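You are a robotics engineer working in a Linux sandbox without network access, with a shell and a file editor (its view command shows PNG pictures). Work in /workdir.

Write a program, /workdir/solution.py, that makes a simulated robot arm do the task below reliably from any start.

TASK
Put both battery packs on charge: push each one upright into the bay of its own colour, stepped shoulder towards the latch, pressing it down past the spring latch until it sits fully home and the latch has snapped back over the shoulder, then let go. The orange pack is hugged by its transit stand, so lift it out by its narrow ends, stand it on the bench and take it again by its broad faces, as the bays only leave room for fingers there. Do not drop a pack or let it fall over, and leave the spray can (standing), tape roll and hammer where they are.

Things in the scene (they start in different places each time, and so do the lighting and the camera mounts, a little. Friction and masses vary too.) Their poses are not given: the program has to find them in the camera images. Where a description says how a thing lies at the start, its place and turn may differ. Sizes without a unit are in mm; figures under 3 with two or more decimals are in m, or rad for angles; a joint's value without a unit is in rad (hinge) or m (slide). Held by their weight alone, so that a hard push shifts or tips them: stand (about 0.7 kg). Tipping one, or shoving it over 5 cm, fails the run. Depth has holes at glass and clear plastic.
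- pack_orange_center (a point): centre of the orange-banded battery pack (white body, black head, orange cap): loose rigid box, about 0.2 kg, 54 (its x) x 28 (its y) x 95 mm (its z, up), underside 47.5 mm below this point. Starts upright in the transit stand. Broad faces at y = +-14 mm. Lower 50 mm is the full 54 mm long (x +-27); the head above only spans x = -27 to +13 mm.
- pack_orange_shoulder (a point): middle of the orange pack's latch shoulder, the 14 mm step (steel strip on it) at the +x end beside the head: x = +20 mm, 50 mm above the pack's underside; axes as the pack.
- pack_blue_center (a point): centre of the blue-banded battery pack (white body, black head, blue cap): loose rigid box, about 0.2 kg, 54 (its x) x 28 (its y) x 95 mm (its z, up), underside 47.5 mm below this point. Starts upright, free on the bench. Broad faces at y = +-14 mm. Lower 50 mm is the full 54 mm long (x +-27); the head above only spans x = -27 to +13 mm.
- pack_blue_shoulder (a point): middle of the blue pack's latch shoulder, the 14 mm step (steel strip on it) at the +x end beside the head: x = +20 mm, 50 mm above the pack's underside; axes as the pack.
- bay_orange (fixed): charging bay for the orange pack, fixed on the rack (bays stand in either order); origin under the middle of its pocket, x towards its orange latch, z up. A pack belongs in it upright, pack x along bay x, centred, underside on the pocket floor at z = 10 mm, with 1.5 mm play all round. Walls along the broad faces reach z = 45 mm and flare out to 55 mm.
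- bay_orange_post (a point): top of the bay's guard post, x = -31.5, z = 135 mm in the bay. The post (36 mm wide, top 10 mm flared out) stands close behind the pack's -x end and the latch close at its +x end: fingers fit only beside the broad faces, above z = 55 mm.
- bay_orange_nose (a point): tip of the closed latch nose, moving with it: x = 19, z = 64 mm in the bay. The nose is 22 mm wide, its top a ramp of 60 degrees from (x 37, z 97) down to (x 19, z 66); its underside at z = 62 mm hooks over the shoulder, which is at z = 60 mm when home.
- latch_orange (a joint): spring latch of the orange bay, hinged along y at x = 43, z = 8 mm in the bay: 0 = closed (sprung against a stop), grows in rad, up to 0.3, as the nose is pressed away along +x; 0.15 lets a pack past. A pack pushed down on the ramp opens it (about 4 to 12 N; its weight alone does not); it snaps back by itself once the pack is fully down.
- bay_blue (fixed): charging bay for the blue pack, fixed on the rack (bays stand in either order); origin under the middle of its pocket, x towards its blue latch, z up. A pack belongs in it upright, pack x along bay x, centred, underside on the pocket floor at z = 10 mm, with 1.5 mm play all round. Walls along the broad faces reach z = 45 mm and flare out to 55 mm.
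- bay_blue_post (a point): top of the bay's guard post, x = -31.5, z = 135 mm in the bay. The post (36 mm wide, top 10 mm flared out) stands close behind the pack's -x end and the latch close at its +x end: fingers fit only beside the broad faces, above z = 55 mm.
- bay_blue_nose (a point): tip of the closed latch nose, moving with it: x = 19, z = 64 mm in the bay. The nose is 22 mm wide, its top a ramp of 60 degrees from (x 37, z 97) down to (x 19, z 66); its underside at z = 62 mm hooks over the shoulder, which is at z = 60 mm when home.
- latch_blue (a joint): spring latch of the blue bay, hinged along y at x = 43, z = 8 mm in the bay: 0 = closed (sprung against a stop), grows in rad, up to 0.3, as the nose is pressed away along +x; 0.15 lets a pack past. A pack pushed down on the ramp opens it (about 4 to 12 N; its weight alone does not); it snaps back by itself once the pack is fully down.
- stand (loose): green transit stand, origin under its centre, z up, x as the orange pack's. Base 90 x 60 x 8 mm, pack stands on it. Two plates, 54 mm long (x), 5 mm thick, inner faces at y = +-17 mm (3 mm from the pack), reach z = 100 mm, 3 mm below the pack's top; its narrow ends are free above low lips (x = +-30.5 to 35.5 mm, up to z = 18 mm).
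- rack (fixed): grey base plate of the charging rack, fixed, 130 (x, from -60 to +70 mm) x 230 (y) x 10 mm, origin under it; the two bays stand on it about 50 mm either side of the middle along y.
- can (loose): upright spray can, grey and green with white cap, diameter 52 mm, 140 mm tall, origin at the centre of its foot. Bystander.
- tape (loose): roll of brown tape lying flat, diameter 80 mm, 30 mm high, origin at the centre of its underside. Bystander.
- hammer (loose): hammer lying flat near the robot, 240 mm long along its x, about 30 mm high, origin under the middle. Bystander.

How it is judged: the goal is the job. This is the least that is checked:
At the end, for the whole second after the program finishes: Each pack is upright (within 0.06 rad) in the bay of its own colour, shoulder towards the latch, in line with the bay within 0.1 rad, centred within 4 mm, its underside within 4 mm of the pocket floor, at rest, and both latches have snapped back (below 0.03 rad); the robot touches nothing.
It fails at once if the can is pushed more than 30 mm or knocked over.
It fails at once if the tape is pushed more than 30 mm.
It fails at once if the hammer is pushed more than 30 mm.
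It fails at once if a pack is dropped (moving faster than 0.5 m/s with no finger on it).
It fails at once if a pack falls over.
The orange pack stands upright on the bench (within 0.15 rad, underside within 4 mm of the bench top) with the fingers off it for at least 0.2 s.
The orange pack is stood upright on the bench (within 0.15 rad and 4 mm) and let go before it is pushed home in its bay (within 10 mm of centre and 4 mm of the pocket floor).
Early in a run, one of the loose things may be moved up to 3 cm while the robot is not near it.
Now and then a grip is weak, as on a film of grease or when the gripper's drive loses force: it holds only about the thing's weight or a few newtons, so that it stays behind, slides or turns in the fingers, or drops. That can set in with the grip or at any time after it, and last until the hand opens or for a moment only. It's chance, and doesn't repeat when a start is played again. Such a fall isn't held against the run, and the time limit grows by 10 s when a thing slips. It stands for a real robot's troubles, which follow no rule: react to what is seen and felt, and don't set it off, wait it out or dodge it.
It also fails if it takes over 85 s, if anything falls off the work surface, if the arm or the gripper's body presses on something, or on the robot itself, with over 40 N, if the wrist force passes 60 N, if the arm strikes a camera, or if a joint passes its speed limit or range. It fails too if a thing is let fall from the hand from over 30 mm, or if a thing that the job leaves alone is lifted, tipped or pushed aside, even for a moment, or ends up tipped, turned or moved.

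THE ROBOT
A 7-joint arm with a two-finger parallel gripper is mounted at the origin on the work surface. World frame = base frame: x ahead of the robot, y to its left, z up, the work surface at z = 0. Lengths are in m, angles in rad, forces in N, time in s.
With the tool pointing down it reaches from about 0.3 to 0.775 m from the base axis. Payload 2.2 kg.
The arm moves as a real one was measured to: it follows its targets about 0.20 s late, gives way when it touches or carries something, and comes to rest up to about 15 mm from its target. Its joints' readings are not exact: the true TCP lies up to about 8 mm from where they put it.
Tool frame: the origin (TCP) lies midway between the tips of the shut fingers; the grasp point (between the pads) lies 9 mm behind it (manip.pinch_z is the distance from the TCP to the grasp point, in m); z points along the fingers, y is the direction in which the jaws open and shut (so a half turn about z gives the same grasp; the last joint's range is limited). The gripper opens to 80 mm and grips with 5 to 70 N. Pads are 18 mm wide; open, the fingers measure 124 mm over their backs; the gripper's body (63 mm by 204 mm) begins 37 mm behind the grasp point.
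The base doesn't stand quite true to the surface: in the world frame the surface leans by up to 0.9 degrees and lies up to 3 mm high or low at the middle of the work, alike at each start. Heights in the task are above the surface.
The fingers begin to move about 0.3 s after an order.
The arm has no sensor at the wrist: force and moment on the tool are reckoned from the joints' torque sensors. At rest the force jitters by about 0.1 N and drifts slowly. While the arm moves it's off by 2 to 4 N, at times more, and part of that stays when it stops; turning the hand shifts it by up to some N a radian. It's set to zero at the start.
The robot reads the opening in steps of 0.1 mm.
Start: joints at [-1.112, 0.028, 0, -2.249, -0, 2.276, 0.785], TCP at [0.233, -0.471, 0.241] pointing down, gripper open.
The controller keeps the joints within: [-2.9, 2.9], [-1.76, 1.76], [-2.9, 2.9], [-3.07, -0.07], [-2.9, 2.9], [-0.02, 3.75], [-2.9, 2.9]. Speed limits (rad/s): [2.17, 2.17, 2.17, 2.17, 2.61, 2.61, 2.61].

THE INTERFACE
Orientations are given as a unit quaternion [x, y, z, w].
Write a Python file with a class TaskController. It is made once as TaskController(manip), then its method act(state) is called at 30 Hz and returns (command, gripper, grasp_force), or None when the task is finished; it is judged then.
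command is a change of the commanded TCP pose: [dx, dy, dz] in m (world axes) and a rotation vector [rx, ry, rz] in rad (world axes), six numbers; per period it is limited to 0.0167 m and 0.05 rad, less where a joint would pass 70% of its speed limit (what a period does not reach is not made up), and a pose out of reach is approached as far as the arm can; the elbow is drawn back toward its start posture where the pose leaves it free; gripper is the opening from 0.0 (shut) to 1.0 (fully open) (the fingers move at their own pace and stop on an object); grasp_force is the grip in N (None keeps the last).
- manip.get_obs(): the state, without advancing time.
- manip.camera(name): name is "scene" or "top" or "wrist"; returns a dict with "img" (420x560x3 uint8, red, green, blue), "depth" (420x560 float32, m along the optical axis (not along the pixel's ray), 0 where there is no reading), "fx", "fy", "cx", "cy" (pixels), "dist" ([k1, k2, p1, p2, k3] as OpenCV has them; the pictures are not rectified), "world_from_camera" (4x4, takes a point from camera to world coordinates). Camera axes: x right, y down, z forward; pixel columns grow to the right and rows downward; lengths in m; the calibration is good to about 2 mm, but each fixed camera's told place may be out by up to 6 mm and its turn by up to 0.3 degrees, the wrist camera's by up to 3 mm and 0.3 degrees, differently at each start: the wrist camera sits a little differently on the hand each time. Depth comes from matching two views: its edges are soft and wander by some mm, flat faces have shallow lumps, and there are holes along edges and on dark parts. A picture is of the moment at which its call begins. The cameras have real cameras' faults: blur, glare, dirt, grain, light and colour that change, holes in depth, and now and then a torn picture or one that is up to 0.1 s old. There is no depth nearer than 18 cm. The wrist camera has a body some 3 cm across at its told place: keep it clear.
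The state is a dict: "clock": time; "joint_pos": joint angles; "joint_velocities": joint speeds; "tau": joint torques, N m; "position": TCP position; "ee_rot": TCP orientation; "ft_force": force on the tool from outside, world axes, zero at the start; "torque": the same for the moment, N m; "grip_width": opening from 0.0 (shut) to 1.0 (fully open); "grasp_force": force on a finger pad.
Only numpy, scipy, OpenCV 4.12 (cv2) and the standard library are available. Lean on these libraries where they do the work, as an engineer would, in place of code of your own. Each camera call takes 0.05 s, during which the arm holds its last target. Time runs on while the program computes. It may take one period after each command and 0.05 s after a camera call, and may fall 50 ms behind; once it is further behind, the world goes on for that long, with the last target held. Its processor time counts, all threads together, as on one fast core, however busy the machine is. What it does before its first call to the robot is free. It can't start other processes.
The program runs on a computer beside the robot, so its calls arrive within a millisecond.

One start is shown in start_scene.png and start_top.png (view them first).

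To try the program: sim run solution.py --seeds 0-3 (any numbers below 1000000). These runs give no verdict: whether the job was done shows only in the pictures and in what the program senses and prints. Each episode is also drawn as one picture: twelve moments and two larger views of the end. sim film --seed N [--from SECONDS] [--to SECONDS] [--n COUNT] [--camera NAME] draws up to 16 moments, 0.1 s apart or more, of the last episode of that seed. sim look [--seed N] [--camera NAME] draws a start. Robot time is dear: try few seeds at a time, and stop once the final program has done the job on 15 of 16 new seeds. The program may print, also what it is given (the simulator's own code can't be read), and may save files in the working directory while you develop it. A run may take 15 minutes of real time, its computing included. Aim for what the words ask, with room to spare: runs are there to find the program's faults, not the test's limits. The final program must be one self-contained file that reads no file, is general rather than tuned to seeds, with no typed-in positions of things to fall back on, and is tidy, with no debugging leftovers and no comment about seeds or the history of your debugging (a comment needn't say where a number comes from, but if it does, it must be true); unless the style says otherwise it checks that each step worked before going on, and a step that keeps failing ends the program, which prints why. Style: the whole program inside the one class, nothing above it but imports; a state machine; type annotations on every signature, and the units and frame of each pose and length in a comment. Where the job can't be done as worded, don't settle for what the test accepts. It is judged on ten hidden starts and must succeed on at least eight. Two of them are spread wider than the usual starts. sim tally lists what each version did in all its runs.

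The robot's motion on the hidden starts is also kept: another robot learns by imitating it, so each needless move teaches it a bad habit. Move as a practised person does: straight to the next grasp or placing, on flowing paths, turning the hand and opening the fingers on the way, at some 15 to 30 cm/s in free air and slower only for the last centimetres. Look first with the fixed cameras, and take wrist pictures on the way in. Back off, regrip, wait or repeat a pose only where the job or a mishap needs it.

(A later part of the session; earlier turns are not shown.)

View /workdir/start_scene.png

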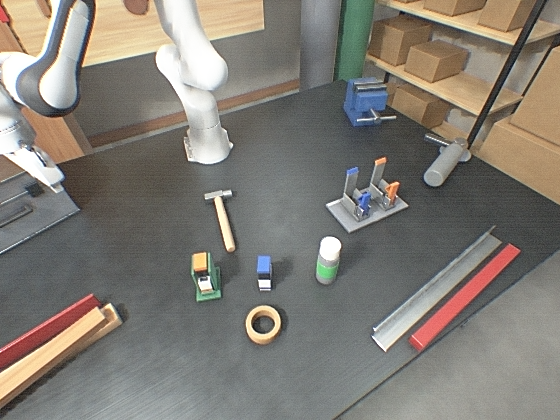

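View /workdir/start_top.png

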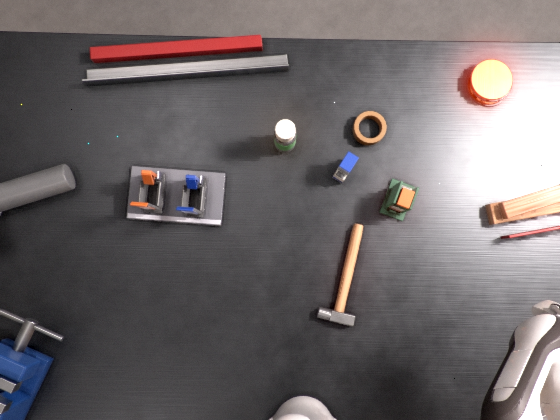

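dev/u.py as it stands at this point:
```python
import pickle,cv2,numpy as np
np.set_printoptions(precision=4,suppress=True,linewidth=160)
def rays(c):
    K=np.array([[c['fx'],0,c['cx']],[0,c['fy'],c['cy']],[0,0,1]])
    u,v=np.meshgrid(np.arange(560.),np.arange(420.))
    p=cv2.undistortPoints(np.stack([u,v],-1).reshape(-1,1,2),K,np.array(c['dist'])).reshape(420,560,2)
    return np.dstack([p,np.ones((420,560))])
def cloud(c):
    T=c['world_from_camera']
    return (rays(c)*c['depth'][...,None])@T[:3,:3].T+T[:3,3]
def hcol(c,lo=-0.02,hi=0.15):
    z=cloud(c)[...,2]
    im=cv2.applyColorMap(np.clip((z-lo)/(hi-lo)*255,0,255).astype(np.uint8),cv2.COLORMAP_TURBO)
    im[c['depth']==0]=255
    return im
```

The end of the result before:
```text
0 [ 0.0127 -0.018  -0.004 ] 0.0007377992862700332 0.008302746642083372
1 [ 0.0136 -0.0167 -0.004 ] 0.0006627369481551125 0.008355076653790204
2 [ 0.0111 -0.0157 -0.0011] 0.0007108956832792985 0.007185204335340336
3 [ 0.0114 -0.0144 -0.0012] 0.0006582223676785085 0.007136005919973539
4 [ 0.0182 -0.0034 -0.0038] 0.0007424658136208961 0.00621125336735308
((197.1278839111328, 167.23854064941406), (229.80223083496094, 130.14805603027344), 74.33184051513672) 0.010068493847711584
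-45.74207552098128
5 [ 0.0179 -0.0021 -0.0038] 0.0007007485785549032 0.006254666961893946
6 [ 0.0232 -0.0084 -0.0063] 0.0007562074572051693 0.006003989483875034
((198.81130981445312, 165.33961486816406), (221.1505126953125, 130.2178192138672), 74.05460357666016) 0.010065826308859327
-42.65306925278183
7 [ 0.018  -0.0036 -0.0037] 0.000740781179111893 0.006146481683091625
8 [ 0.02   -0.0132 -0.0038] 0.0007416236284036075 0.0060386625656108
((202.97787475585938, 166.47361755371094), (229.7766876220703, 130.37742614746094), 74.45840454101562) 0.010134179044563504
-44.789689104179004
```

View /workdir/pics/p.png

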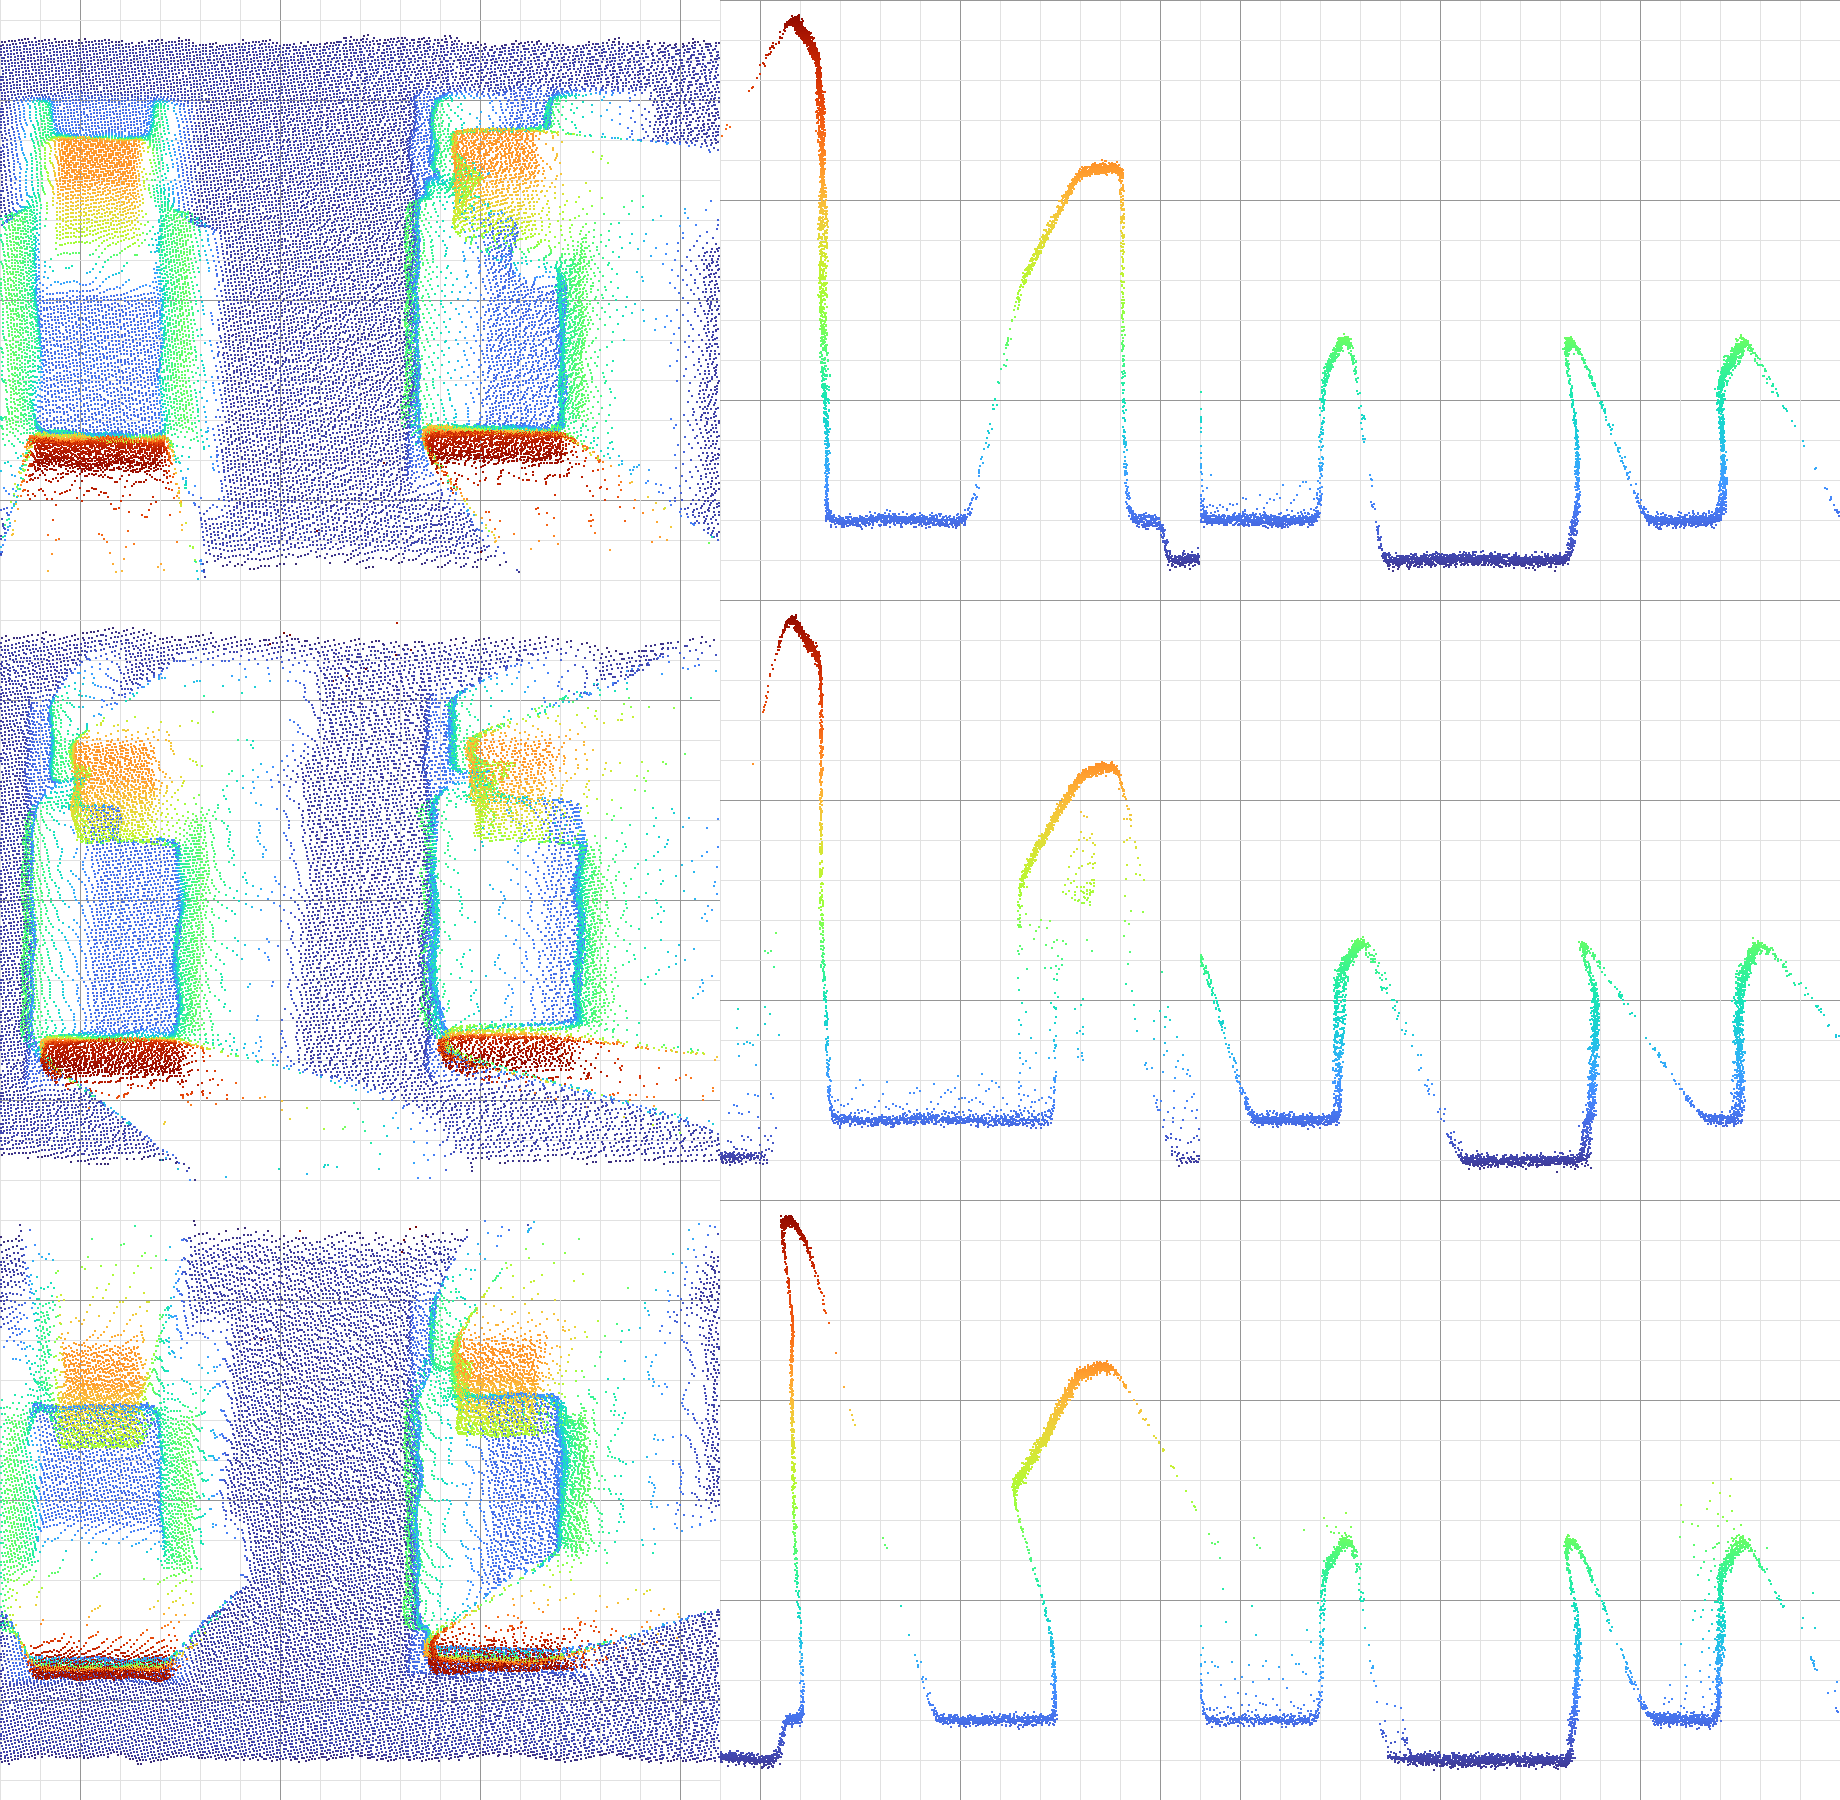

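```bash
cd /workdir; cat > dev/perc.py <<'E'
from u import *
import time
from scipy.spatial import ConvexHull
from scipy.optimize import least_squares
from scipy.spatial.transform import Rotation as R
def box(x0,x1,y0,y1,z0,z1): return np.array([(x,y,z) for x in(x0,x1) for y in(y0,y1) for z in(z0,z1)],float)/1e3
def along_y(prof,h): return np.array([(x,y,z) for x,z in prof for y in(-h,h)],float)/1e3
def along_x(prof,x0,x1): return np.array([(x,y,z) for y,z in prof for x in(x0,x1)],float)/1e3
def solid(parts):
    fs=[np.unique(ConvexHull(p).equations.round(7),axis=0) for p in parts]; K=max(map(len,fs))
    return dict(pl=np.array([np.resize(f,(K,4)) for f in fs],np.float32),v=np.vstack(parts))
M=np.array([1,-1,1])
pack=[box(-27,27,-14,14,0,50),box(-27,13,-14,14,50,95)]
plate=box(-27,27,17,22,0,100)
stand=[plate,plate*M]
wall=box(-30,30,15.5,20.5,0,45); fl=along_x([(15.5,45),(21.5,55),(25,53),(19,43)],-28.5,28.5)
bay=[wall,wall*M,fl,fl*M,box(-34.5,-28.5,-18,18,0,125),along_y([(-28.5,125),(-35,136),(-39,133),(-33,123)],18),
     box(40,46,-11,11,0,98),along_y([(19,62),(19,66),(37,98),(46,98),(46,62)],11),box(28.5,33,-18,18,0,40)]
bay=[p+[0,0,.01] for p in bay]
S=dict(pack=solid(pack),stand=solid(stand+[p+[0,0,.008] for p in pack]),bay=solid(bay),
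  rack=solid([p+[0,s,0] for p in bay for s in(-.05,.05)]),
  can=solid([np.array([(.026*np.cos(a),.026*np.sin(a),z) for a in np.arange(12)*np.pi/6 for z in(0,.14)])]))
RAY={}
def view(c,name):
    key=(name,c['fx'])
    if key not in RAY: RAY[key]=rays(c).astype(np.float32)
    r=RAY[key]; T=c['world_from_camera']; d=c['depth']
    P=(r[::8,::8]*d[::8,::8,None]).reshape(-1,3)@T[:3,:3].T+T[:3,3]
    P=P[(d[::8,::8].ravel()>0)&(np.abs(P[:,2])<.04)&(P[:,0]>.15)&(np.hypot(P[:,0],P[:,1])<.85)]
    A=np.c_[P[:,:2],np.ones(len(P))]; tol=.002+.003*T[2,3]
    k=np.random.default_rng(0).integers(len(P),size=(40,3)); cand=(np.linalg.pinv(A[k])@P[k,2][...,None])[...,0]
    pl=cand[(np.abs(cand@A.T-P[:,2])<tol).sum(1).argmax()]
    for _ in range(2):
        m=np.abs(A@pl-P[:,2])<tol; pl=np.linalg.lstsq(A[m],P[m,2],rcond=None)[0]
    B=np.eye(4);B[:3,:3]=R.from_rotvec([pl[1],-pl[0],0]).as_matrix();B[2,3]=pl[2]
    C=np.linalg.inv(B)@T
    dirs=cv2.transform(r,C[:3,:3]); pts=dirs*d[...,None]+C[:3,3].astype(np.float32)
    return dict(c=c,B=B,C=C,dirs=dirs,pts=pts,ok=(d>0)&(pts[...,2]<.2)&(pts[...,2]>-.02))
def planar(p):
    T=np.eye(4);c,s=np.cos(p[2]),np.sin(p[2]);T[:2,:2]=[[c,-s],[s,c]];T[:2,3]=p[:2];return T
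def cast(s,T,o,D):
    n=s['pl'][...,:3]@T[:3,:3].T.astype(np.float32)
    num=-(s['pl'][...,3]+n@(o-T[:3,3]).astype(np.float32))
    nd=(n.reshape(-1,3)@D).reshape(*num.shape,-1)
    with np.errstate(all='ignore'): t=num[...,None]/nd
    f=nd<0
    a=np.where(f,t,-np.inf).max(1); b=np.where(f,np.inf,t).min(1)
    return np.where(a<b,a,np.inf).min(0)
FLOOR=.04
def fit(v,s,p,iters=8,dbg=None,N=3000):
    c=v['c'];T=planar(p);Ci=np.linalg.inv(v['C'])@T
    V=s['v'].copy();V[:,2]=np.maximum(V[:,2],FLOOR)
    q=V@Ci[:3,:3].T+Ci[:3,3]; uv=q[:,:2]/q[:,2:]*[c['fx'],c['fy']]+[c['cx'],c['cy']]
    px=q[:,2].mean()/c['fx']; pad=.008/px+3
    lo=np.clip(uv.min(0)-pad,0,[560,420]).astype(int);hi=np.clip(uv.max(0)+pad,0,[560,420]).astype(int)
    st=max(1,int(np.ceil(np.sqrt(np.prod(hi-lo)/N))))
    roi=np.s_[lo[1]:hi[1]:st,lo[0]:hi[0]:st]
    ok=v['ok'][roi].astype(np.float32); h=np.maximum(v['pts'][roi][...,2],FLOOR); D=np.ascontiguousarray(v['dirs'][roi].reshape(-1,3).T); o=v['C'][:3,3]
    def model(p): return np.maximum(o[2]+cast(s,planar(p),o,D)*D[2],FLOOR).reshape(h.shape).astype(np.float32)
    def res(p): return cv2.GaussianBlur((model(p)-h)*ok,(0,0),1.2).ravel()
    steps=np.array([1,1,1/.035])*px*st*.7
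    def jac(p): return np.stack([(res(p+e)-res(p-e))/(2*e.sum()) for e in np.diag(steps)],1)
    p=np.array(p,float)
    for it in range(iters):
        r=res(p);J=jac(p);w=1/np.sqrt(1+(r/.01)**2)
        H=(J.T*w)@J; d=-np.linalg.solve(H+1e-6*np.eye(3),(J.T*w)@r); p+=d
        if np.abs(d/steps).max()<.1:break
    r=res(p);m=model(p)
    if dbg is not None:
        f=lambda a:cv2.resize(cv2.applyColorMap(np.clip(a*255,0,255).astype(np.uint8),cv2.COLORMAP_TURBO),(200,200),interpolation=cv2.INTER_NEAREST)
        dbg.append(np.vstack([f(h*ok/.15),f(m/.15),f(r.reshape(h.shape)/.06+.5)]))
    near=cv2.dilate((m>FLOOR).astype(np.uint8),np.ones((5,5)))>0
    return p,np.abs(r[near.ravel()]).sum()/max(((m-FLOOR)*ok).sum(),1e-9),it,st
CELL=.004;X0=np.array([.2,-.6]);SH=(165,300)
def hmap(v):
    P=v['pts'][v['ok']];ij=((P[:,:2]-X0)/CELL+.5).astype(int);k=(ij>=0).all(1)&(ij<SH).all(1)&(P[:,2]>.006)
    H=np.zeros(SH,np.float32);np.maximum.at(H,tuple(ij[k].T),P[k,2]);return H
def templ(s,yaw):
    n=int(np.hypot(*s['v'][:,:2].T).max()/CELL)+3;g=np.arange(-n,n+1)*CELL
    x,y=np.meshgrid(g,g,indexing='ij');D=np.stack([x.ravel()/50,y.ravel()/50,-np.ones(x.size)]).astype(np.float32)
    h=np.maximum(50-cast(s,planar([0,0,yaw]),np.array([0,0,50.]),D),0).reshape(x.shape).astype(np.float32)
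    return cv2.GaussianBlur(h,(0,0),.6)
YAWS=np.arange(24)*np.pi/12
TP={k:[templ(S[k],y) for y in YAWS] for k in('rack','can','stand','pack')}
def search(H,k):
    best=None
    for y,t in zip(YAWS,TP[k][:1 if k=='can' else 99]):
        m=cv2.dilate((t>.01).astype(np.float32),np.ones((5,5)))
        e=(cv2.filter2D(H*H,-1,m,borderType=0)-2*cv2.filter2D(H,-1,t,borderType=0))/(t*t).sum()+1
        ij=np.unravel_index(e.argmin(),e.shape)
        if best is None or e[ij]<best[0]: best=(e[ij],np.r_[X0+np.array(ij)*CELL,y])
    return best
if __name__=='__main__':
  for i in range(12):
    d=pickle.load(open(f'data/g{i}.pkl','rb'));t0=time.process_time()
    vs=[view(d[k][0],k) for k in('top','scene')];H=hmap(vs[0]);print('seed',i,time.process_time()-t0)
    for k in('rack','can','stand','pack'):
        t0=time.process_time();e,p=search(H,k);t1=time.process_time()
        out=[]
        for fl in((0,np.pi) if k in('stand','pack') else(0,)):
            q=p+[0,0,fl]
            if fl and k=='pack': q[:2]-=.008*np.array([np.cos(p[2]),np.sin(p[2])])
            for v in vs: r=fit(v,S[k],q); out.append('%s %.2f'%(r[0].round(3),r[1]))
        print('  ',k,'%.2f'%e,p.round(3),*out,'t %.3f %.3f'%(t1-t0,time.process_time()-t1))
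        rr=np.hypot(*S[k]['v'][:,:2].T).max();cv2.circle(H,tuple(((p[:2]-X0)/CELL)[::-1].round().astype(int).tolist()),int(rr/CELL),0,-1)
E
OMP_NUM_THREADS=1 OPENBLAS_NUM_THREADS=1 python3 dev/perc.py
cat > dev/fing.py <<'E'
from u import *
ims=[]
for i in range(12):
    d=pickle.load(open(f'data/g{i}.pkl','rb'))
    for c in d['wrist']:
        m=cv2.medianBlur(((c['depth']<.17)*255).astype(np.uint8),5)>0
        top=[np.mean([np.argmax(m[280:,u])+280 for u in r]) for r in(range(165,190),range(500,525))]
        t=int(np.mean(top)); rows=range(t+15,t+50)
        L=np.mean([340-np.argmax(m[v,340::-1]) for v in rows]);Rr=np.mean([340+np.argmax(m[v,340:]) for v in rows])
        print(i,np.round(top,1),round(L,1),round(Rr,1),'mid',round((L+Rr)/2,1),'gap',round(Rr-L,1))
    im=c['img'][290:,:,::-1].copy(); cs,_=cv2.findContours(m[290:].astype(np.uint8),cv2.RETR_LIST,cv2.CHAIN_APPROX_NONE);cv2.drawContours(im,cs,-1,(0,0,255));ims.append(im)
cv2.imwrite('pics/f.png',np.vstack([np.hstack(ims[r*3:r*3+3]) for r in range(4)]))
E
python3 dev/fing.py
```

View /workdir/pics/f.png

```text
seed 0 0.31620231900000006
   rack 0.44 [0.596 0.176 6.021] [0.594 0.173 5.982] 0.29 [0.586 0.171 5.97 ] 0.11 t 0.380 0.114
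   can 0.15 [0.668 0.004 0.   ] [ 0.668  0.003 -0.579] 0.10 [0.664 0.    0.065] 0.07 t 0.013 0.062
   stand 0.18 [ 0.588 -0.124  0.785] [ 0.588 -0.124  0.786] 0.58 [ 0.584 -0.126  1.009] 0.51 [ 0.584 -0.129  4.062] 0.58 [ 0.578 -0.129  4.187] 0.51 t 0.306 0.131
   pack 0.30 [0.58  0.58  6.021] [0.58  0.581 5.986] 0.55 [0.584 0.588 6.456] 0.51 [0.57  0.583 9.097] 0.54 [0.573 0.59  8.61 ] 0.51 t 0.308 0.097
seed 1 0.12272828600000008
   rack 0.67 [ 0.5   -0.528  0.262] [ 0.498 -0.538  0.119] 0.87 [ 0.506 -0.527  0.218] 0.96 t 0.394 0.295
   can 0.13 [ 0.72  -0.012  0.   ] [ 0.719 -0.013 -0.121] 0.19 [ 0.716 -0.01   0.124] 0.08 t 0.014 0.054
   stand 0.18 [ 0.64  -0.008  5.236] [ 0.64  -0.008  5.308] 0.52 [ 0.643 -0.005  5.604] 0.50 [0.635 0.001 8.371] 0.54 [0.635 0.001 8.772] 0.46 t 0.338 0.195
   pack 0.26 [0.592 0.236 1.833] [0.594 0.236 1.698] 0.51 [0.587 0.239 2.255] 0.33 [0.595 0.226 4.958] 0.52 [0.596 0.228 5.382] 0.36 t 0.334 0.106
seed 2 0.07881352199999991
   rack 0.57 [0.552 0.268 0.262] [0.549 0.265 0.311] 0.32 [0.558 0.254 0.29 ] 0.15 t 0.391 0.126
   can 0.11 [ 0.672 -0.024  0.   ] [ 0.672 -0.026  0.103] 0.12 [ 0.681 -0.04   0.142] 0.10 t 0.013 0.062
   stand 0.19 [ 0.576 -0.14   3.665] [ 0.574 -0.141  3.66 ] 0.46 [ 0.581 -0.148  3.097] 0.44 [ 0.581 -0.137  6.722] 0.46 [ 0.586 -0.144  6.971] 0.53 t 0.323 0.184
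   pack 0.17 [0.568 0.584 0.   ] [ 0.568  0.587 -0.286] 0.54 [0.581 0.593 0.473] 0.53 [0.559 0.59  2.874] 0.56 [0.571 0.588 3.579] 0.51 t 0.315 0.108
seed 3 0.08371084900000003
   rack 0.51 [0.496 0.22  6.021] [0.495 0.219 6.016] 0.27 [0.485 0.223 6.027] 0.08 t 0.391 0.087
   can 0.14 [0.708 0.028 0.   ] [0.71  0.029 0.548] 0.10 [0.7   0.033 0.273] 0.08 t 0.014 0.064
   stand 0.20 [ 0.444 -0.14   0.   ] [ 0.442 -0.143  0.1  ] 0.49 [ 0.437 -0.142 -0.147] 0.32 [ 0.435 -0.142  3.185] 0.52 [ 0.426 -0.14   2.956] 0.31 t 0.330 0.151
   pack 0.26 [0.58  0.58  3.403] [0.573 0.583 3.087] 0.53 [0.574 0.588 3.494] 0.51 [0.583 0.583 6.298] 0.50 [0.585 0.59  6.606] 0.52 t 0.321 0.109
seed 4 0.06649010900000007
   rack 0.45 [0.52  0.216 6.021] [0.52  0.216 6.034] 0.28 [0.514 0.218 6.059] 0.07 t 0.391 0.083
   can 0.13 [0.7   0.008 0.   ] [0.702 0.01  0.246] 0.16 [ 0.702  0.011 -0.353] 0.04 t 0.014 0.071
   stand 0.14 [ 0.496 -0.124  2.356] [ 0.493 -0.123  2.294] 0.46 [ 0.492 -0.122  2.863] 0.36 [ 0.5   -0.13   5.398] 0.47 [ 0.503 -0.129  6.05 ] 0.40 t 0.279 0.151
   pack 0.25 [0.58  0.576 0.524] [0.578 0.581 0.649] 0.61 [0.58  0.594 0.4  ] 0.47 [0.568 0.573 3.689] 0.61 [0.567 0.59  3.601] 0.47 t 0.301 0.090
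seed 5 0.07653727400000143
   rack 0.69 [0.54  0.316 0.   ] [0.536 0.316 0.103] 0.25 [0.54  0.317 0.125] 0.11 t 0.357 0.098
   can 0.10 [0.644 0.004 0.   ] [ 0.648  0.002 -0.476] 0.14 [0.655 0.002 0.162] 0.06 t 0.012 0.068
   stand 0.17 [ 0.5   -0.076  6.021] [ 0.5   -0.075  5.79 ] 0.48 [ 0.506 -0.077  5.947] 0.44 [ 0.491 -0.072  8.806] 0.49 [ 0.492 -0.076  9.165] 0.45 t 0.318 0.161
   pack 0.23 [0.58  0.58  0.262] [0.578 0.581 0.114] 0.52 [0.59  0.59  0.535] 0.48 [0.568 0.583 2.942] 0.55 [0.579 0.588 3.601] 0.49 t 0.307 0.113
seed 6 0.0666217299999996
   rack 0.58 [0.512 0.208 6.021] [0.516 0.207 6.132] 0.27 [0.512 0.203 6.178] 0.08 t 0.370 0.128
   can 0.17 [ 0.728 -0.024  0.   ] [ 0.731 -0.025 -0.545] 0.15 [ 0.732 -0.03  -0.234] 0.07 t 0.013 0.072
   stand 0.12 [ 0.508 -0.028  5.498] [ 0.507 -0.029  5.604] 0.52 [ 0.513 -0.034  5.837] 0.35 [ 0.5   -0.022  8.726] 0.53 [ 0.503 -0.028  8.937] 0.33 t 0.307 0.171
   pack 0.21 [0.576 0.58  0.262] [0.577 0.583 0.135] 0.51 [0.58  0.588 0.422] 0.52 [0.565 0.582 3.226] 0.52 [0.571 0.583 3.614] 0.49 t 0.311 0.110
seed 7 0.06688484000000017
   rack 0.70 [ 0.5   -0.528  0.262] [ 0.501 -0.531  0.177] 0.84 [ 0.509 -0.524  0.16 ] 0.94 t 0.383 0.151
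   can 0.16 [0.692 0.004 0.   ] [ 0.692  0.006 -0.364] 0.16 [0.69  0.006 0.092] 0.08 t 0.013 0.057
   stand 0.16 [ 0.556 -0.048  5.236] [ 0.556 -0.049  5.553] 0.49 [ 0.557 -0.047  5.753] 0.34 [ 0.55  -0.042  8.663] 0.50 [ 0.546 -0.038  8.864] 0.33 t 0.319 0.191
   pack 0.26 [0.576 0.58  0.262] [ 0.573  0.582 -0.163] 0.57 [0.584 0.589 0.393] 0.46 [0.564 0.584 2.981] 0.60 [0.572 0.586 3.584] 0.46 t 0.334 0.129
seed 8 0.08430242700000079
   rack 0.45 [0.532 0.244 0.262] [0.53  0.245 0.237] 0.24 [0.529 0.251 0.212] 0.10 t 0.388 0.092
   can 0.16 [ 0.688 -0.028  0.   ] [ 0.686 -0.027 -0.263] 0.13 [ 0.689 -0.021  0.074] 0.04 t 0.014 0.058
   stand 0.18 [ 0.584 -0.116  0.524] [ 0.584 -0.115  0.467] 0.48 [ 0.582 -0.113  0.354] 0.44 [ 0.576 -0.12   3.791] 0.50 [ 0.576 -0.118  3.593] 0.45 t 0.322 0.174
   pack 0.28 [0.576 0.576 0.524] [0.574 0.58  0.493] 0.65 [0.579 0.595 0.499] 0.43 [0.565 0.575 3.731] 0.67 [0.569 0.591 3.569] 0.43 t 0.324 0.113
seed 9 0.06797421999999997
   rack 0.58 [0.472 0.216 6.021] [0.47  0.218 6.07 ] 0.34 [0.473 0.214 6.039] 0.08 t 0.389 0.082
   can 0.11 [0.652 0.024 0.   ] [ 0.656  0.023 -0.006] 0.11 [0.658 0.018 0.631] 0.08 t 0.014 0.065
   stand 0.20 [ 0.544 -0.108  3.142] [ 0.543 -0.11   2.928] 0.57 [ 0.548 -0.113  2.854] 0.41 [ 0.552 -0.111  6.301] 0.59 [ 0.56  -0.113  5.979] 0.44 t 0.322 0.142
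   pack 0.24 [0.572 0.58  0.262] [ 0.569  0.581 -0.24 ] 0.56 [0.578 0.584 0.472] 0.53 [0.558 0.582 3.156] 0.58 [0.567 0.58  3.631] 0.51 t 0.325 0.109
seed 10 0.0676293899999969
   rack 0.52 [0.584 0.22  6.021] [0.581 0.22  6.066] 0.30 [0.585 0.225 6.084] 0.12 t 0.388 0.098
   can 0.10 [0.7   0.008 0.   ] [0.701 0.006 0.29 ] 0.11 [0.706 0.013 0.007] 0.07 t 0.013 0.063
   stand 0.20 [ 0.6   -0.188  4.712] [ 0.6   -0.189  4.882] 0.51 [ 0.602 -0.183  4.514] 0.46 [ 0.598 -0.179  8.165] 0.52 [ 0.602 -0.178  7.723] 0.45 t 0.315 0.175
   pack 0.32 [ 0.552 -0.588  3.142] [ 0.552 -0.587  3.174] 0.72 [ 0.56  -0.586  3.47 ] 0.81 [ 0.564 -0.587  6.316] 0.74 [ 0.566 -0.581  6.724] 0.83 t 0.324 0.106
seed 11 0.06912150100000147
   rack 0.69 [0.596 0.336 0.262] [0.598 0.336 0.228] 0.68 [0.59  0.338 0.23 ] 0.56 t 0.387 0.137
   can 0.18 [0.736 0.016 0.   ] [0.734 0.017 0.509] 0.18 [ 0.724  0.017 -0.016] 0.05 t 0.013 0.063
   stand 0.15 [0.488 0.044 2.356] [0.488 0.047 2.458] 0.52 [0.478 0.045 2.575] 0.43 [0.494 0.041 5.467] 0.53 [0.492 0.037 5.745] 0.45 t 0.316 0.149
   pack 0.24 [0.58 0.58 2.88] [0.575 0.584 2.792] 0.60 [0.571 0.589 3.525] 0.48 [0.584 0.582 5.947] 0.57 [0.584 0.595 6.664] 0.52 t 0.318 0.103
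0 [319.  318.5] 203.0 475.9 mid 339.4 gap 272.8
0 [318.4 318.9] 202.2 475.3 mid 338.7 gap 273.1
1 [313.8 313.4] 198.4 474.2 mid 336.3 gap 275.7
1 [314.9 313.4] 198.3 473.6 mid 336.0 gap 275.3
2 [318.5 314.8] 191.6 464.5 mid 328.0 gap 272.9
2 [318.  315.2] 191.4 465.7 mid 328.5 gap 274.2
3 [319.2 318.2] 200.6 469.7 mid 335.2 gap 269.1
3 [319.7 318.2] 200.8 470.6 mid 335.7 gap 269.8
4 [305.9 304.5] 200.5 462.7 mid 331.6 gap 262.2
4 [306.2 304.4] 200.9 461.0 mid 331.0 gap 260.1
5 [316.2 315.6] 194.6 468.4 mid 331.5 gap 273.9
5 [316.5 315.6] 194.4 468.3 mid 331.3 gap 273.9
6 [302.8 303.9] 202.4 472.7 mid 337.6 gap 270.3
6 [302.9 303.8] 202.3 472.4 mid 337.4 gap 270.1
7 [314.  312.7] 195.3 469.7 mid 332.5 gap 274.4
7 [314.  313.6] 194.9 470.3 mid 332.6 gap 275.3
8 [318.5 315.5] 199.8 477.5 mid 338.6 gap 277.7
8 [317.1 316. ] 199.7 477.9 mid 338.8 gap 278.3
9 [317.  317.6] 203.5 472.0 mid 337.7 gap 268.5
9 [316.  318.1] 203.1 472.0 mid 337.5 gap 268.9
10 [314.9 312.5] 193.4 462.4 mid 327.9 gap 269.0
10 [315.8 312.6] 192.8 461.3 mid 327.1 gap 268.6
11 [314.6 314.5] 202.1 475.9 mid 339.0 gap 273.8
11 [314.7 313.8] 202.5 476.5 mid 339.5 gap 274.0
```

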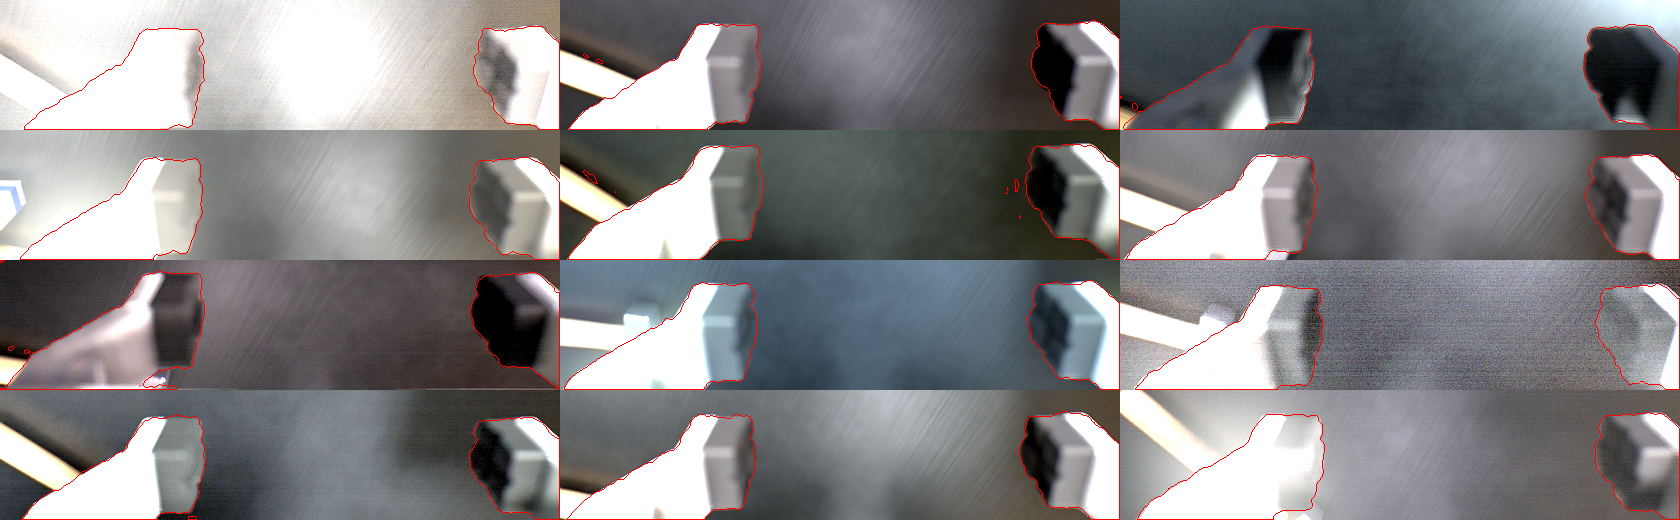

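```bash
cd /workdir; cat > dev/perc2.py <<'E'
from perc import *
def blobs(v,lo=.07):
    h=v['pts'][...,2];m=((h>lo)&v['ok']).astype(np.uint8)
    m=cv2.morphologyEx(m,cv2.MORPH_CLOSE,np.ones((3,3)))
    n,lab,st,_=cv2.connectedComponentsWithStats(m);out=[]
    for i in range(1,n):
        x,y,w,hh,a=st[i]
        if a<12:continue
        s=np.s_[y:y+hh,x:x+w];P=v['pts'][s][(lab[s]==i)&v['ok'][s]]
        top=np.percentile(P[:,2],85);Q=P[P[:,2]>top-.015];c=Q[:,:2].mean(0)
        area=len(P)*((v['C'][2,3]-top)/v['c']['fx'])**2*1e6
        if .25<np.hypot(*c)<.85 and c[0]>.1: out.append((c,top,area))
    return out
for i in range(12):
    d=pickle.load(open(f'data/g{i}.pkl','rb'))
    vs=[view(d[k][0],k) for k in('top','scene')]
    print(i,*['%s %d %d;'%(c.round(2),t*1e3,a) for c,t,a in blobs(vs[0])])
log,pics=pickle.load(open('data/sysid.pkl','rb'))
dbg=[]
for i,k,p in[(0,'stand',[.51,-.335,.4]),(2,'pack',[.583,-.12,1.1]),(4,'bay',[.578,.125,-.3]),(4,'bay',[.605,.22,-.3]),(6,'bay',[.578,.125,-.3]),(6,'bay',[.605,.22,-.3]),(7,'bay',[.578,.125,-.3]),(8,'bay',[.578,.125,-.3]),(8,'bay',[.605,.22,-.3])]:
    v=view(pics[i][1]['wrist'],'wrist');t=time.process_time();r=fit(v,S[k],p,dbg=dbg);print(i,k,r,time.process_time()-t)
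    print('     ',fit(v,S[k],r[0]+[.006,-.005,.1]),fit(v,S[k],r[0],N=12000))
cv2.imwrite('pics/r.png',np.hstack(dbg))
E
OMP_NUM_THREADS=1 OPENBLAS_NUM_THREADS=1 python3 dev/perc2.py
```

View /workdir/pics/r.png

```text
0 [0.67 0.  ] 140 2258; [0.64 0.21] 99 432; [0.61 0.11] 97 593; [ 0.58 -0.12] 93 1055; [0.58 0.23] 119 542; [0.57 0.61] 71 396; [0.55 0.14] 120 287; [ 0.5  -0.33] 101 2203; [0.15 0.61] 139 6483; [0.23 0.57] 73 77;
1 [ 0.71 -0.01] 139 2045; [ 0.64 -0.01] 94 1183; [ 0.59 -0.22] 102 2053; [0.59 0.23] 98 577; [0.58 0.33] 96 573; [0.53 0.22] 120 546; [0.52 0.33] 118 482; [0.12 0.63] 145 14645;
2 [ 0.67 -0.03] 141 2157; [0.6  0.22] 98 616; [ 0.58 -0.14] 97 1314; [ 0.56 -0.32] 101 2193; [0.57 0.33] 99 620; [0.53 0.21] 123 555; [0.5  0.31] 124 575; [0.13 0.63] 145 9881; [ 0.13 -0.35] 155 56;
3 [0.71 0.03] 143 2290; [0.58 0.6 ] 71 1036; [0.54 0.26] 98 582; [ 0.52 -0.32] 102 2279; [0.52 0.16] 98 572; [0.48 0.28] 116 402; [ 0.44 -0.14] 95 1086; [ 0.3  -0.47] 158 56; [0.15 0.62] 141 7579; [ 0.16 -0.38] 157 61;
4 [0.7  0.01] 137 2094; [0.56 0.25] 99 501; [0.54 0.16] 100 500; [ 0.49 -0.29] 101 2059; [0.5  0.28] 112 340; [ 0.5  -0.13] 95 999; [0.13 0.63] 145 12305;
5 [0.65 0.  ] 139 2104; [0.58 0.27] 99 584; [0.56 0.62] 71 86; [0.56 0.37] 101 727; [ 0.5  -0.23] 104 2146; [0.51 0.26] 118 310; [0.5  0.36] 123 462; [ 0.49 -0.07] 95 1142; [0.15 0.61] 136 5343;
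6 [ 0.73 -0.03] 140 2324; [0.58 0.58] 70 178; [0.57 0.62] 71 270; [0.56 0.25] 100 478; [ 0.52 -0.33] 103 1794; [0.54 0.15] 99 557; [ 0.5  -0.02] 94 962; [0.49 0.26] 119 369; [0.48 0.18] 115 135; [0.14 0.62] 143 9004;
7 [0.69 0.  ] 137 2164; [0.61 0.3 ] 100 724; [0.6 0.2] 100 596; [0.56 0.63] 71 765; [0.55 0.31] 117 430; [ 0.55 -0.04] 95 1070; [ 0.54 -0.32] 105 2252; [0.53 0.21] 122 299; [0.13 0.62] 144 10960;
8 [ 0.68 -0.03] 139 2368; [ 0.58 -0.11] 97 1138; [ 0.57 -0.29] 102 1989; [0.58 0.2 ] 96 560; [0.55 0.63] 72 546; [0.55 0.3 ] 98 666; [0.51 0.19] 125 475; [0.49 0.29] 120 513; [0.14 0.61] 139 7893; [0.21 0.56] 73 69;
9 [0.65 0.02] 141 2127; [ 0.55 -0.11] 95 898; [0.51 0.26] 98 567; [0.49 0.16] 98 551; [ 0.47 -0.35] 100 2299; [0.45 0.28] 119 124; [0.43 0.19] 116 140; [0.43 0.17] 114 52; [0.12 0.64] 149 13934;
10 [0.7  0.01] 139 2219; [0.63 0.26] 100 636; [0.61 0.17] 100 562; [ 0.6  -0.18] 94 1146; [0.57 0.6 ] 72 341; [0.56 0.27] 117 475; [ 0.55 -0.27] 101 2094; [0.54 0.18] 120 361; [ 0.31 -0.48] 184 72; [0.14 0.62] 140 8200; [ 0.22 -0.4 ] 166 56;
11 [0.73 0.02] 139 2267; [0.65 0.19] 100 569; [0.64 0.29] 98 565; [ 0.6  -0.25] 101 2055; [0.59 0.18] 124 611; [0.58 0.28] 124 481; [0.49 0.04] 94 938; [0.27 0.68] 74 169; [0.14 0.63] 147 10403;
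0 stand (array([ 0.5114, -0.346 ,  0.4508]), np.float32(0.027066402), 7, 3) 0.06680806000000006
      (array([ 0.5116, -0.3459,  0.4703]), np.float32(0.033323605), 5, 3) (array([ 0.5116, -0.3459,  0.4668]), np.float32(0.035442702), 3, 2)
2 pack (array([ 0.5903, -0.1411,  1.3775]), np.float32(0.30567753), 7, 3) 0.047306331000000146
      (array([ 0.5971, -0.1452,  1.0876]), np.float32(0.030431429), 7, 3) (array([ 0.5973, -0.1455,  1.0661]), np.float32(0.028035365), 7, 2)
4 bay (array([ 0.5811,  0.1244, -0.2739]), np.float32(0.04795675), 3, 3) 0.06905296999999999
      (array([ 0.5812,  0.1245, -0.2695]), np.float32(0.049006667), 5, 3) (array([ 0.5812,  0.1245, -0.2731]), np.float32(0.049301177), 0, 2)
4 bay (array([ 0.6101,  0.2205, -0.2624]), np.float32(0.05349263), 3, 3) 0.0735840729999997
      (array([ 0.6108,  0.2202, -0.2485]), np.float32(0.06646126), 3, 4) (array([ 0.6101,  0.2205, -0.2633]), np.float32(0.05661629), 0, 2)
6 bay (array([ 0.5841,  0.1265, -0.2724]), np.float32(0.053561494), 4, 3) 0.07904247500000006
      (array([ 0.5843,  0.1264, -0.2653]), np.float32(0.0518809), 4, 3) (array([ 0.5841,  0.1265, -0.2749]), np.float32(0.053656206), 1, 2)
6 bay (array([ 0.613 ,  0.2221, -0.2676]), np.float32(0.06886419), 4, 3) 0.08620564799999997
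      (array([ 0.6131,  0.2217, -0.2463]), np.float32(0.07197176), 5, 3) (array([ 0.6129,  0.2218, -0.2636]), np.float32(0.075459614), 3, 2)
7 bay (array([ 0.5811,  0.1245, -0.2726]), np.float32(0.053174935), 3, 3) 0.06791497999999985
      (array([ 0.5814,  0.1243, -0.2652]), np.float32(0.058583774), 4, 3) (array([ 0.5813,  0.1245, -0.2667]), np.float32(0.05188385), 1, 2)
8 bay (array([ 0.5866,  0.1235, -0.2709]), np.float32(0.061294224), 5, 3) 0.08414126799999977
      (array([ 0.5866,  0.1236, -0.2696]), np.float32(0.05676635), 5, 3) (array([ 0.5867,  0.1235, -0.268 ]), np.float32(0.06271689), 1, 2)
8 bay (array([ 0.6152,  0.2191, -0.2765]), np.float32(0.06815703), 5, 4) 0.07781439500000076
      (array([ 0.6152,  0.2191, -0.2737]), np.float32(0.06489791), 5, 3) (array([ 0.6153,  0.2191, -0.2727]), np.float32(0.07053901), 1, 2)
```

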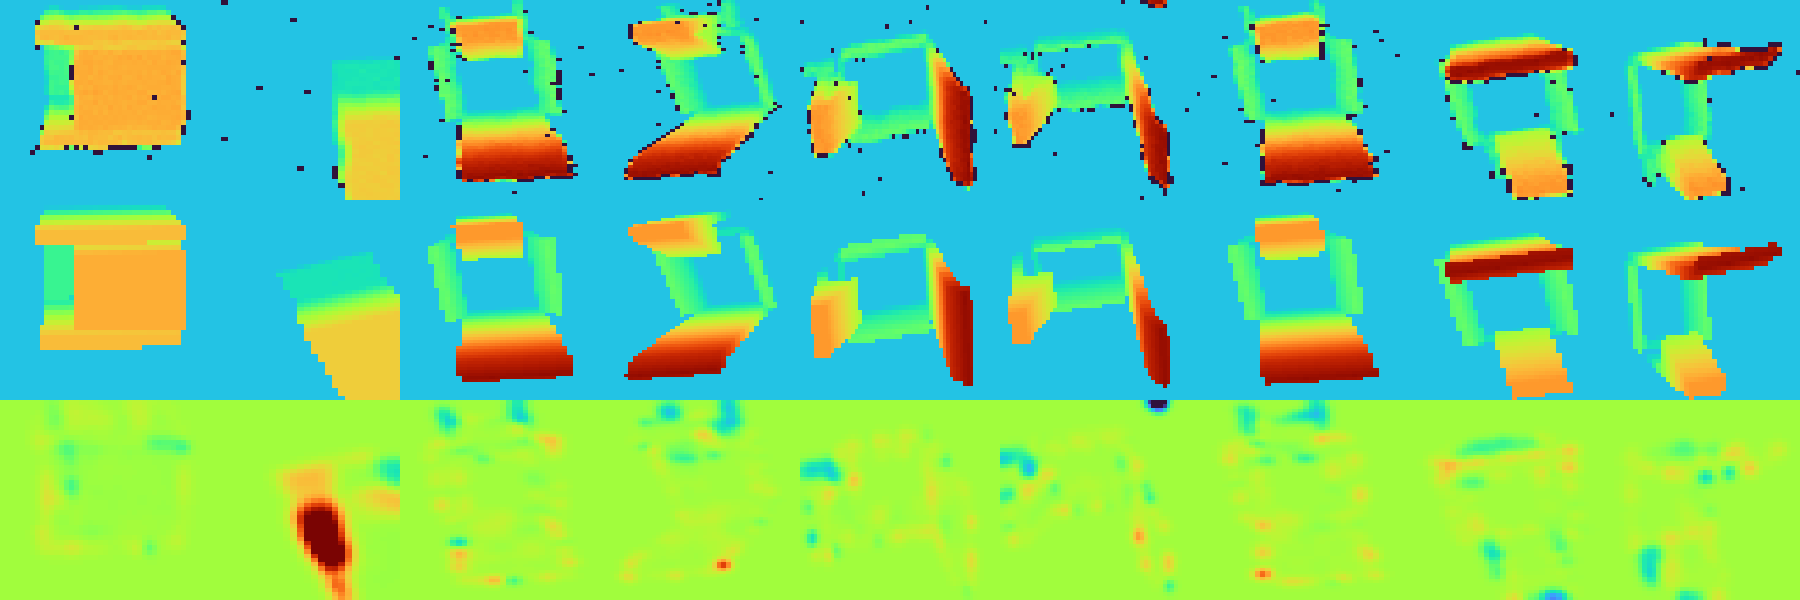

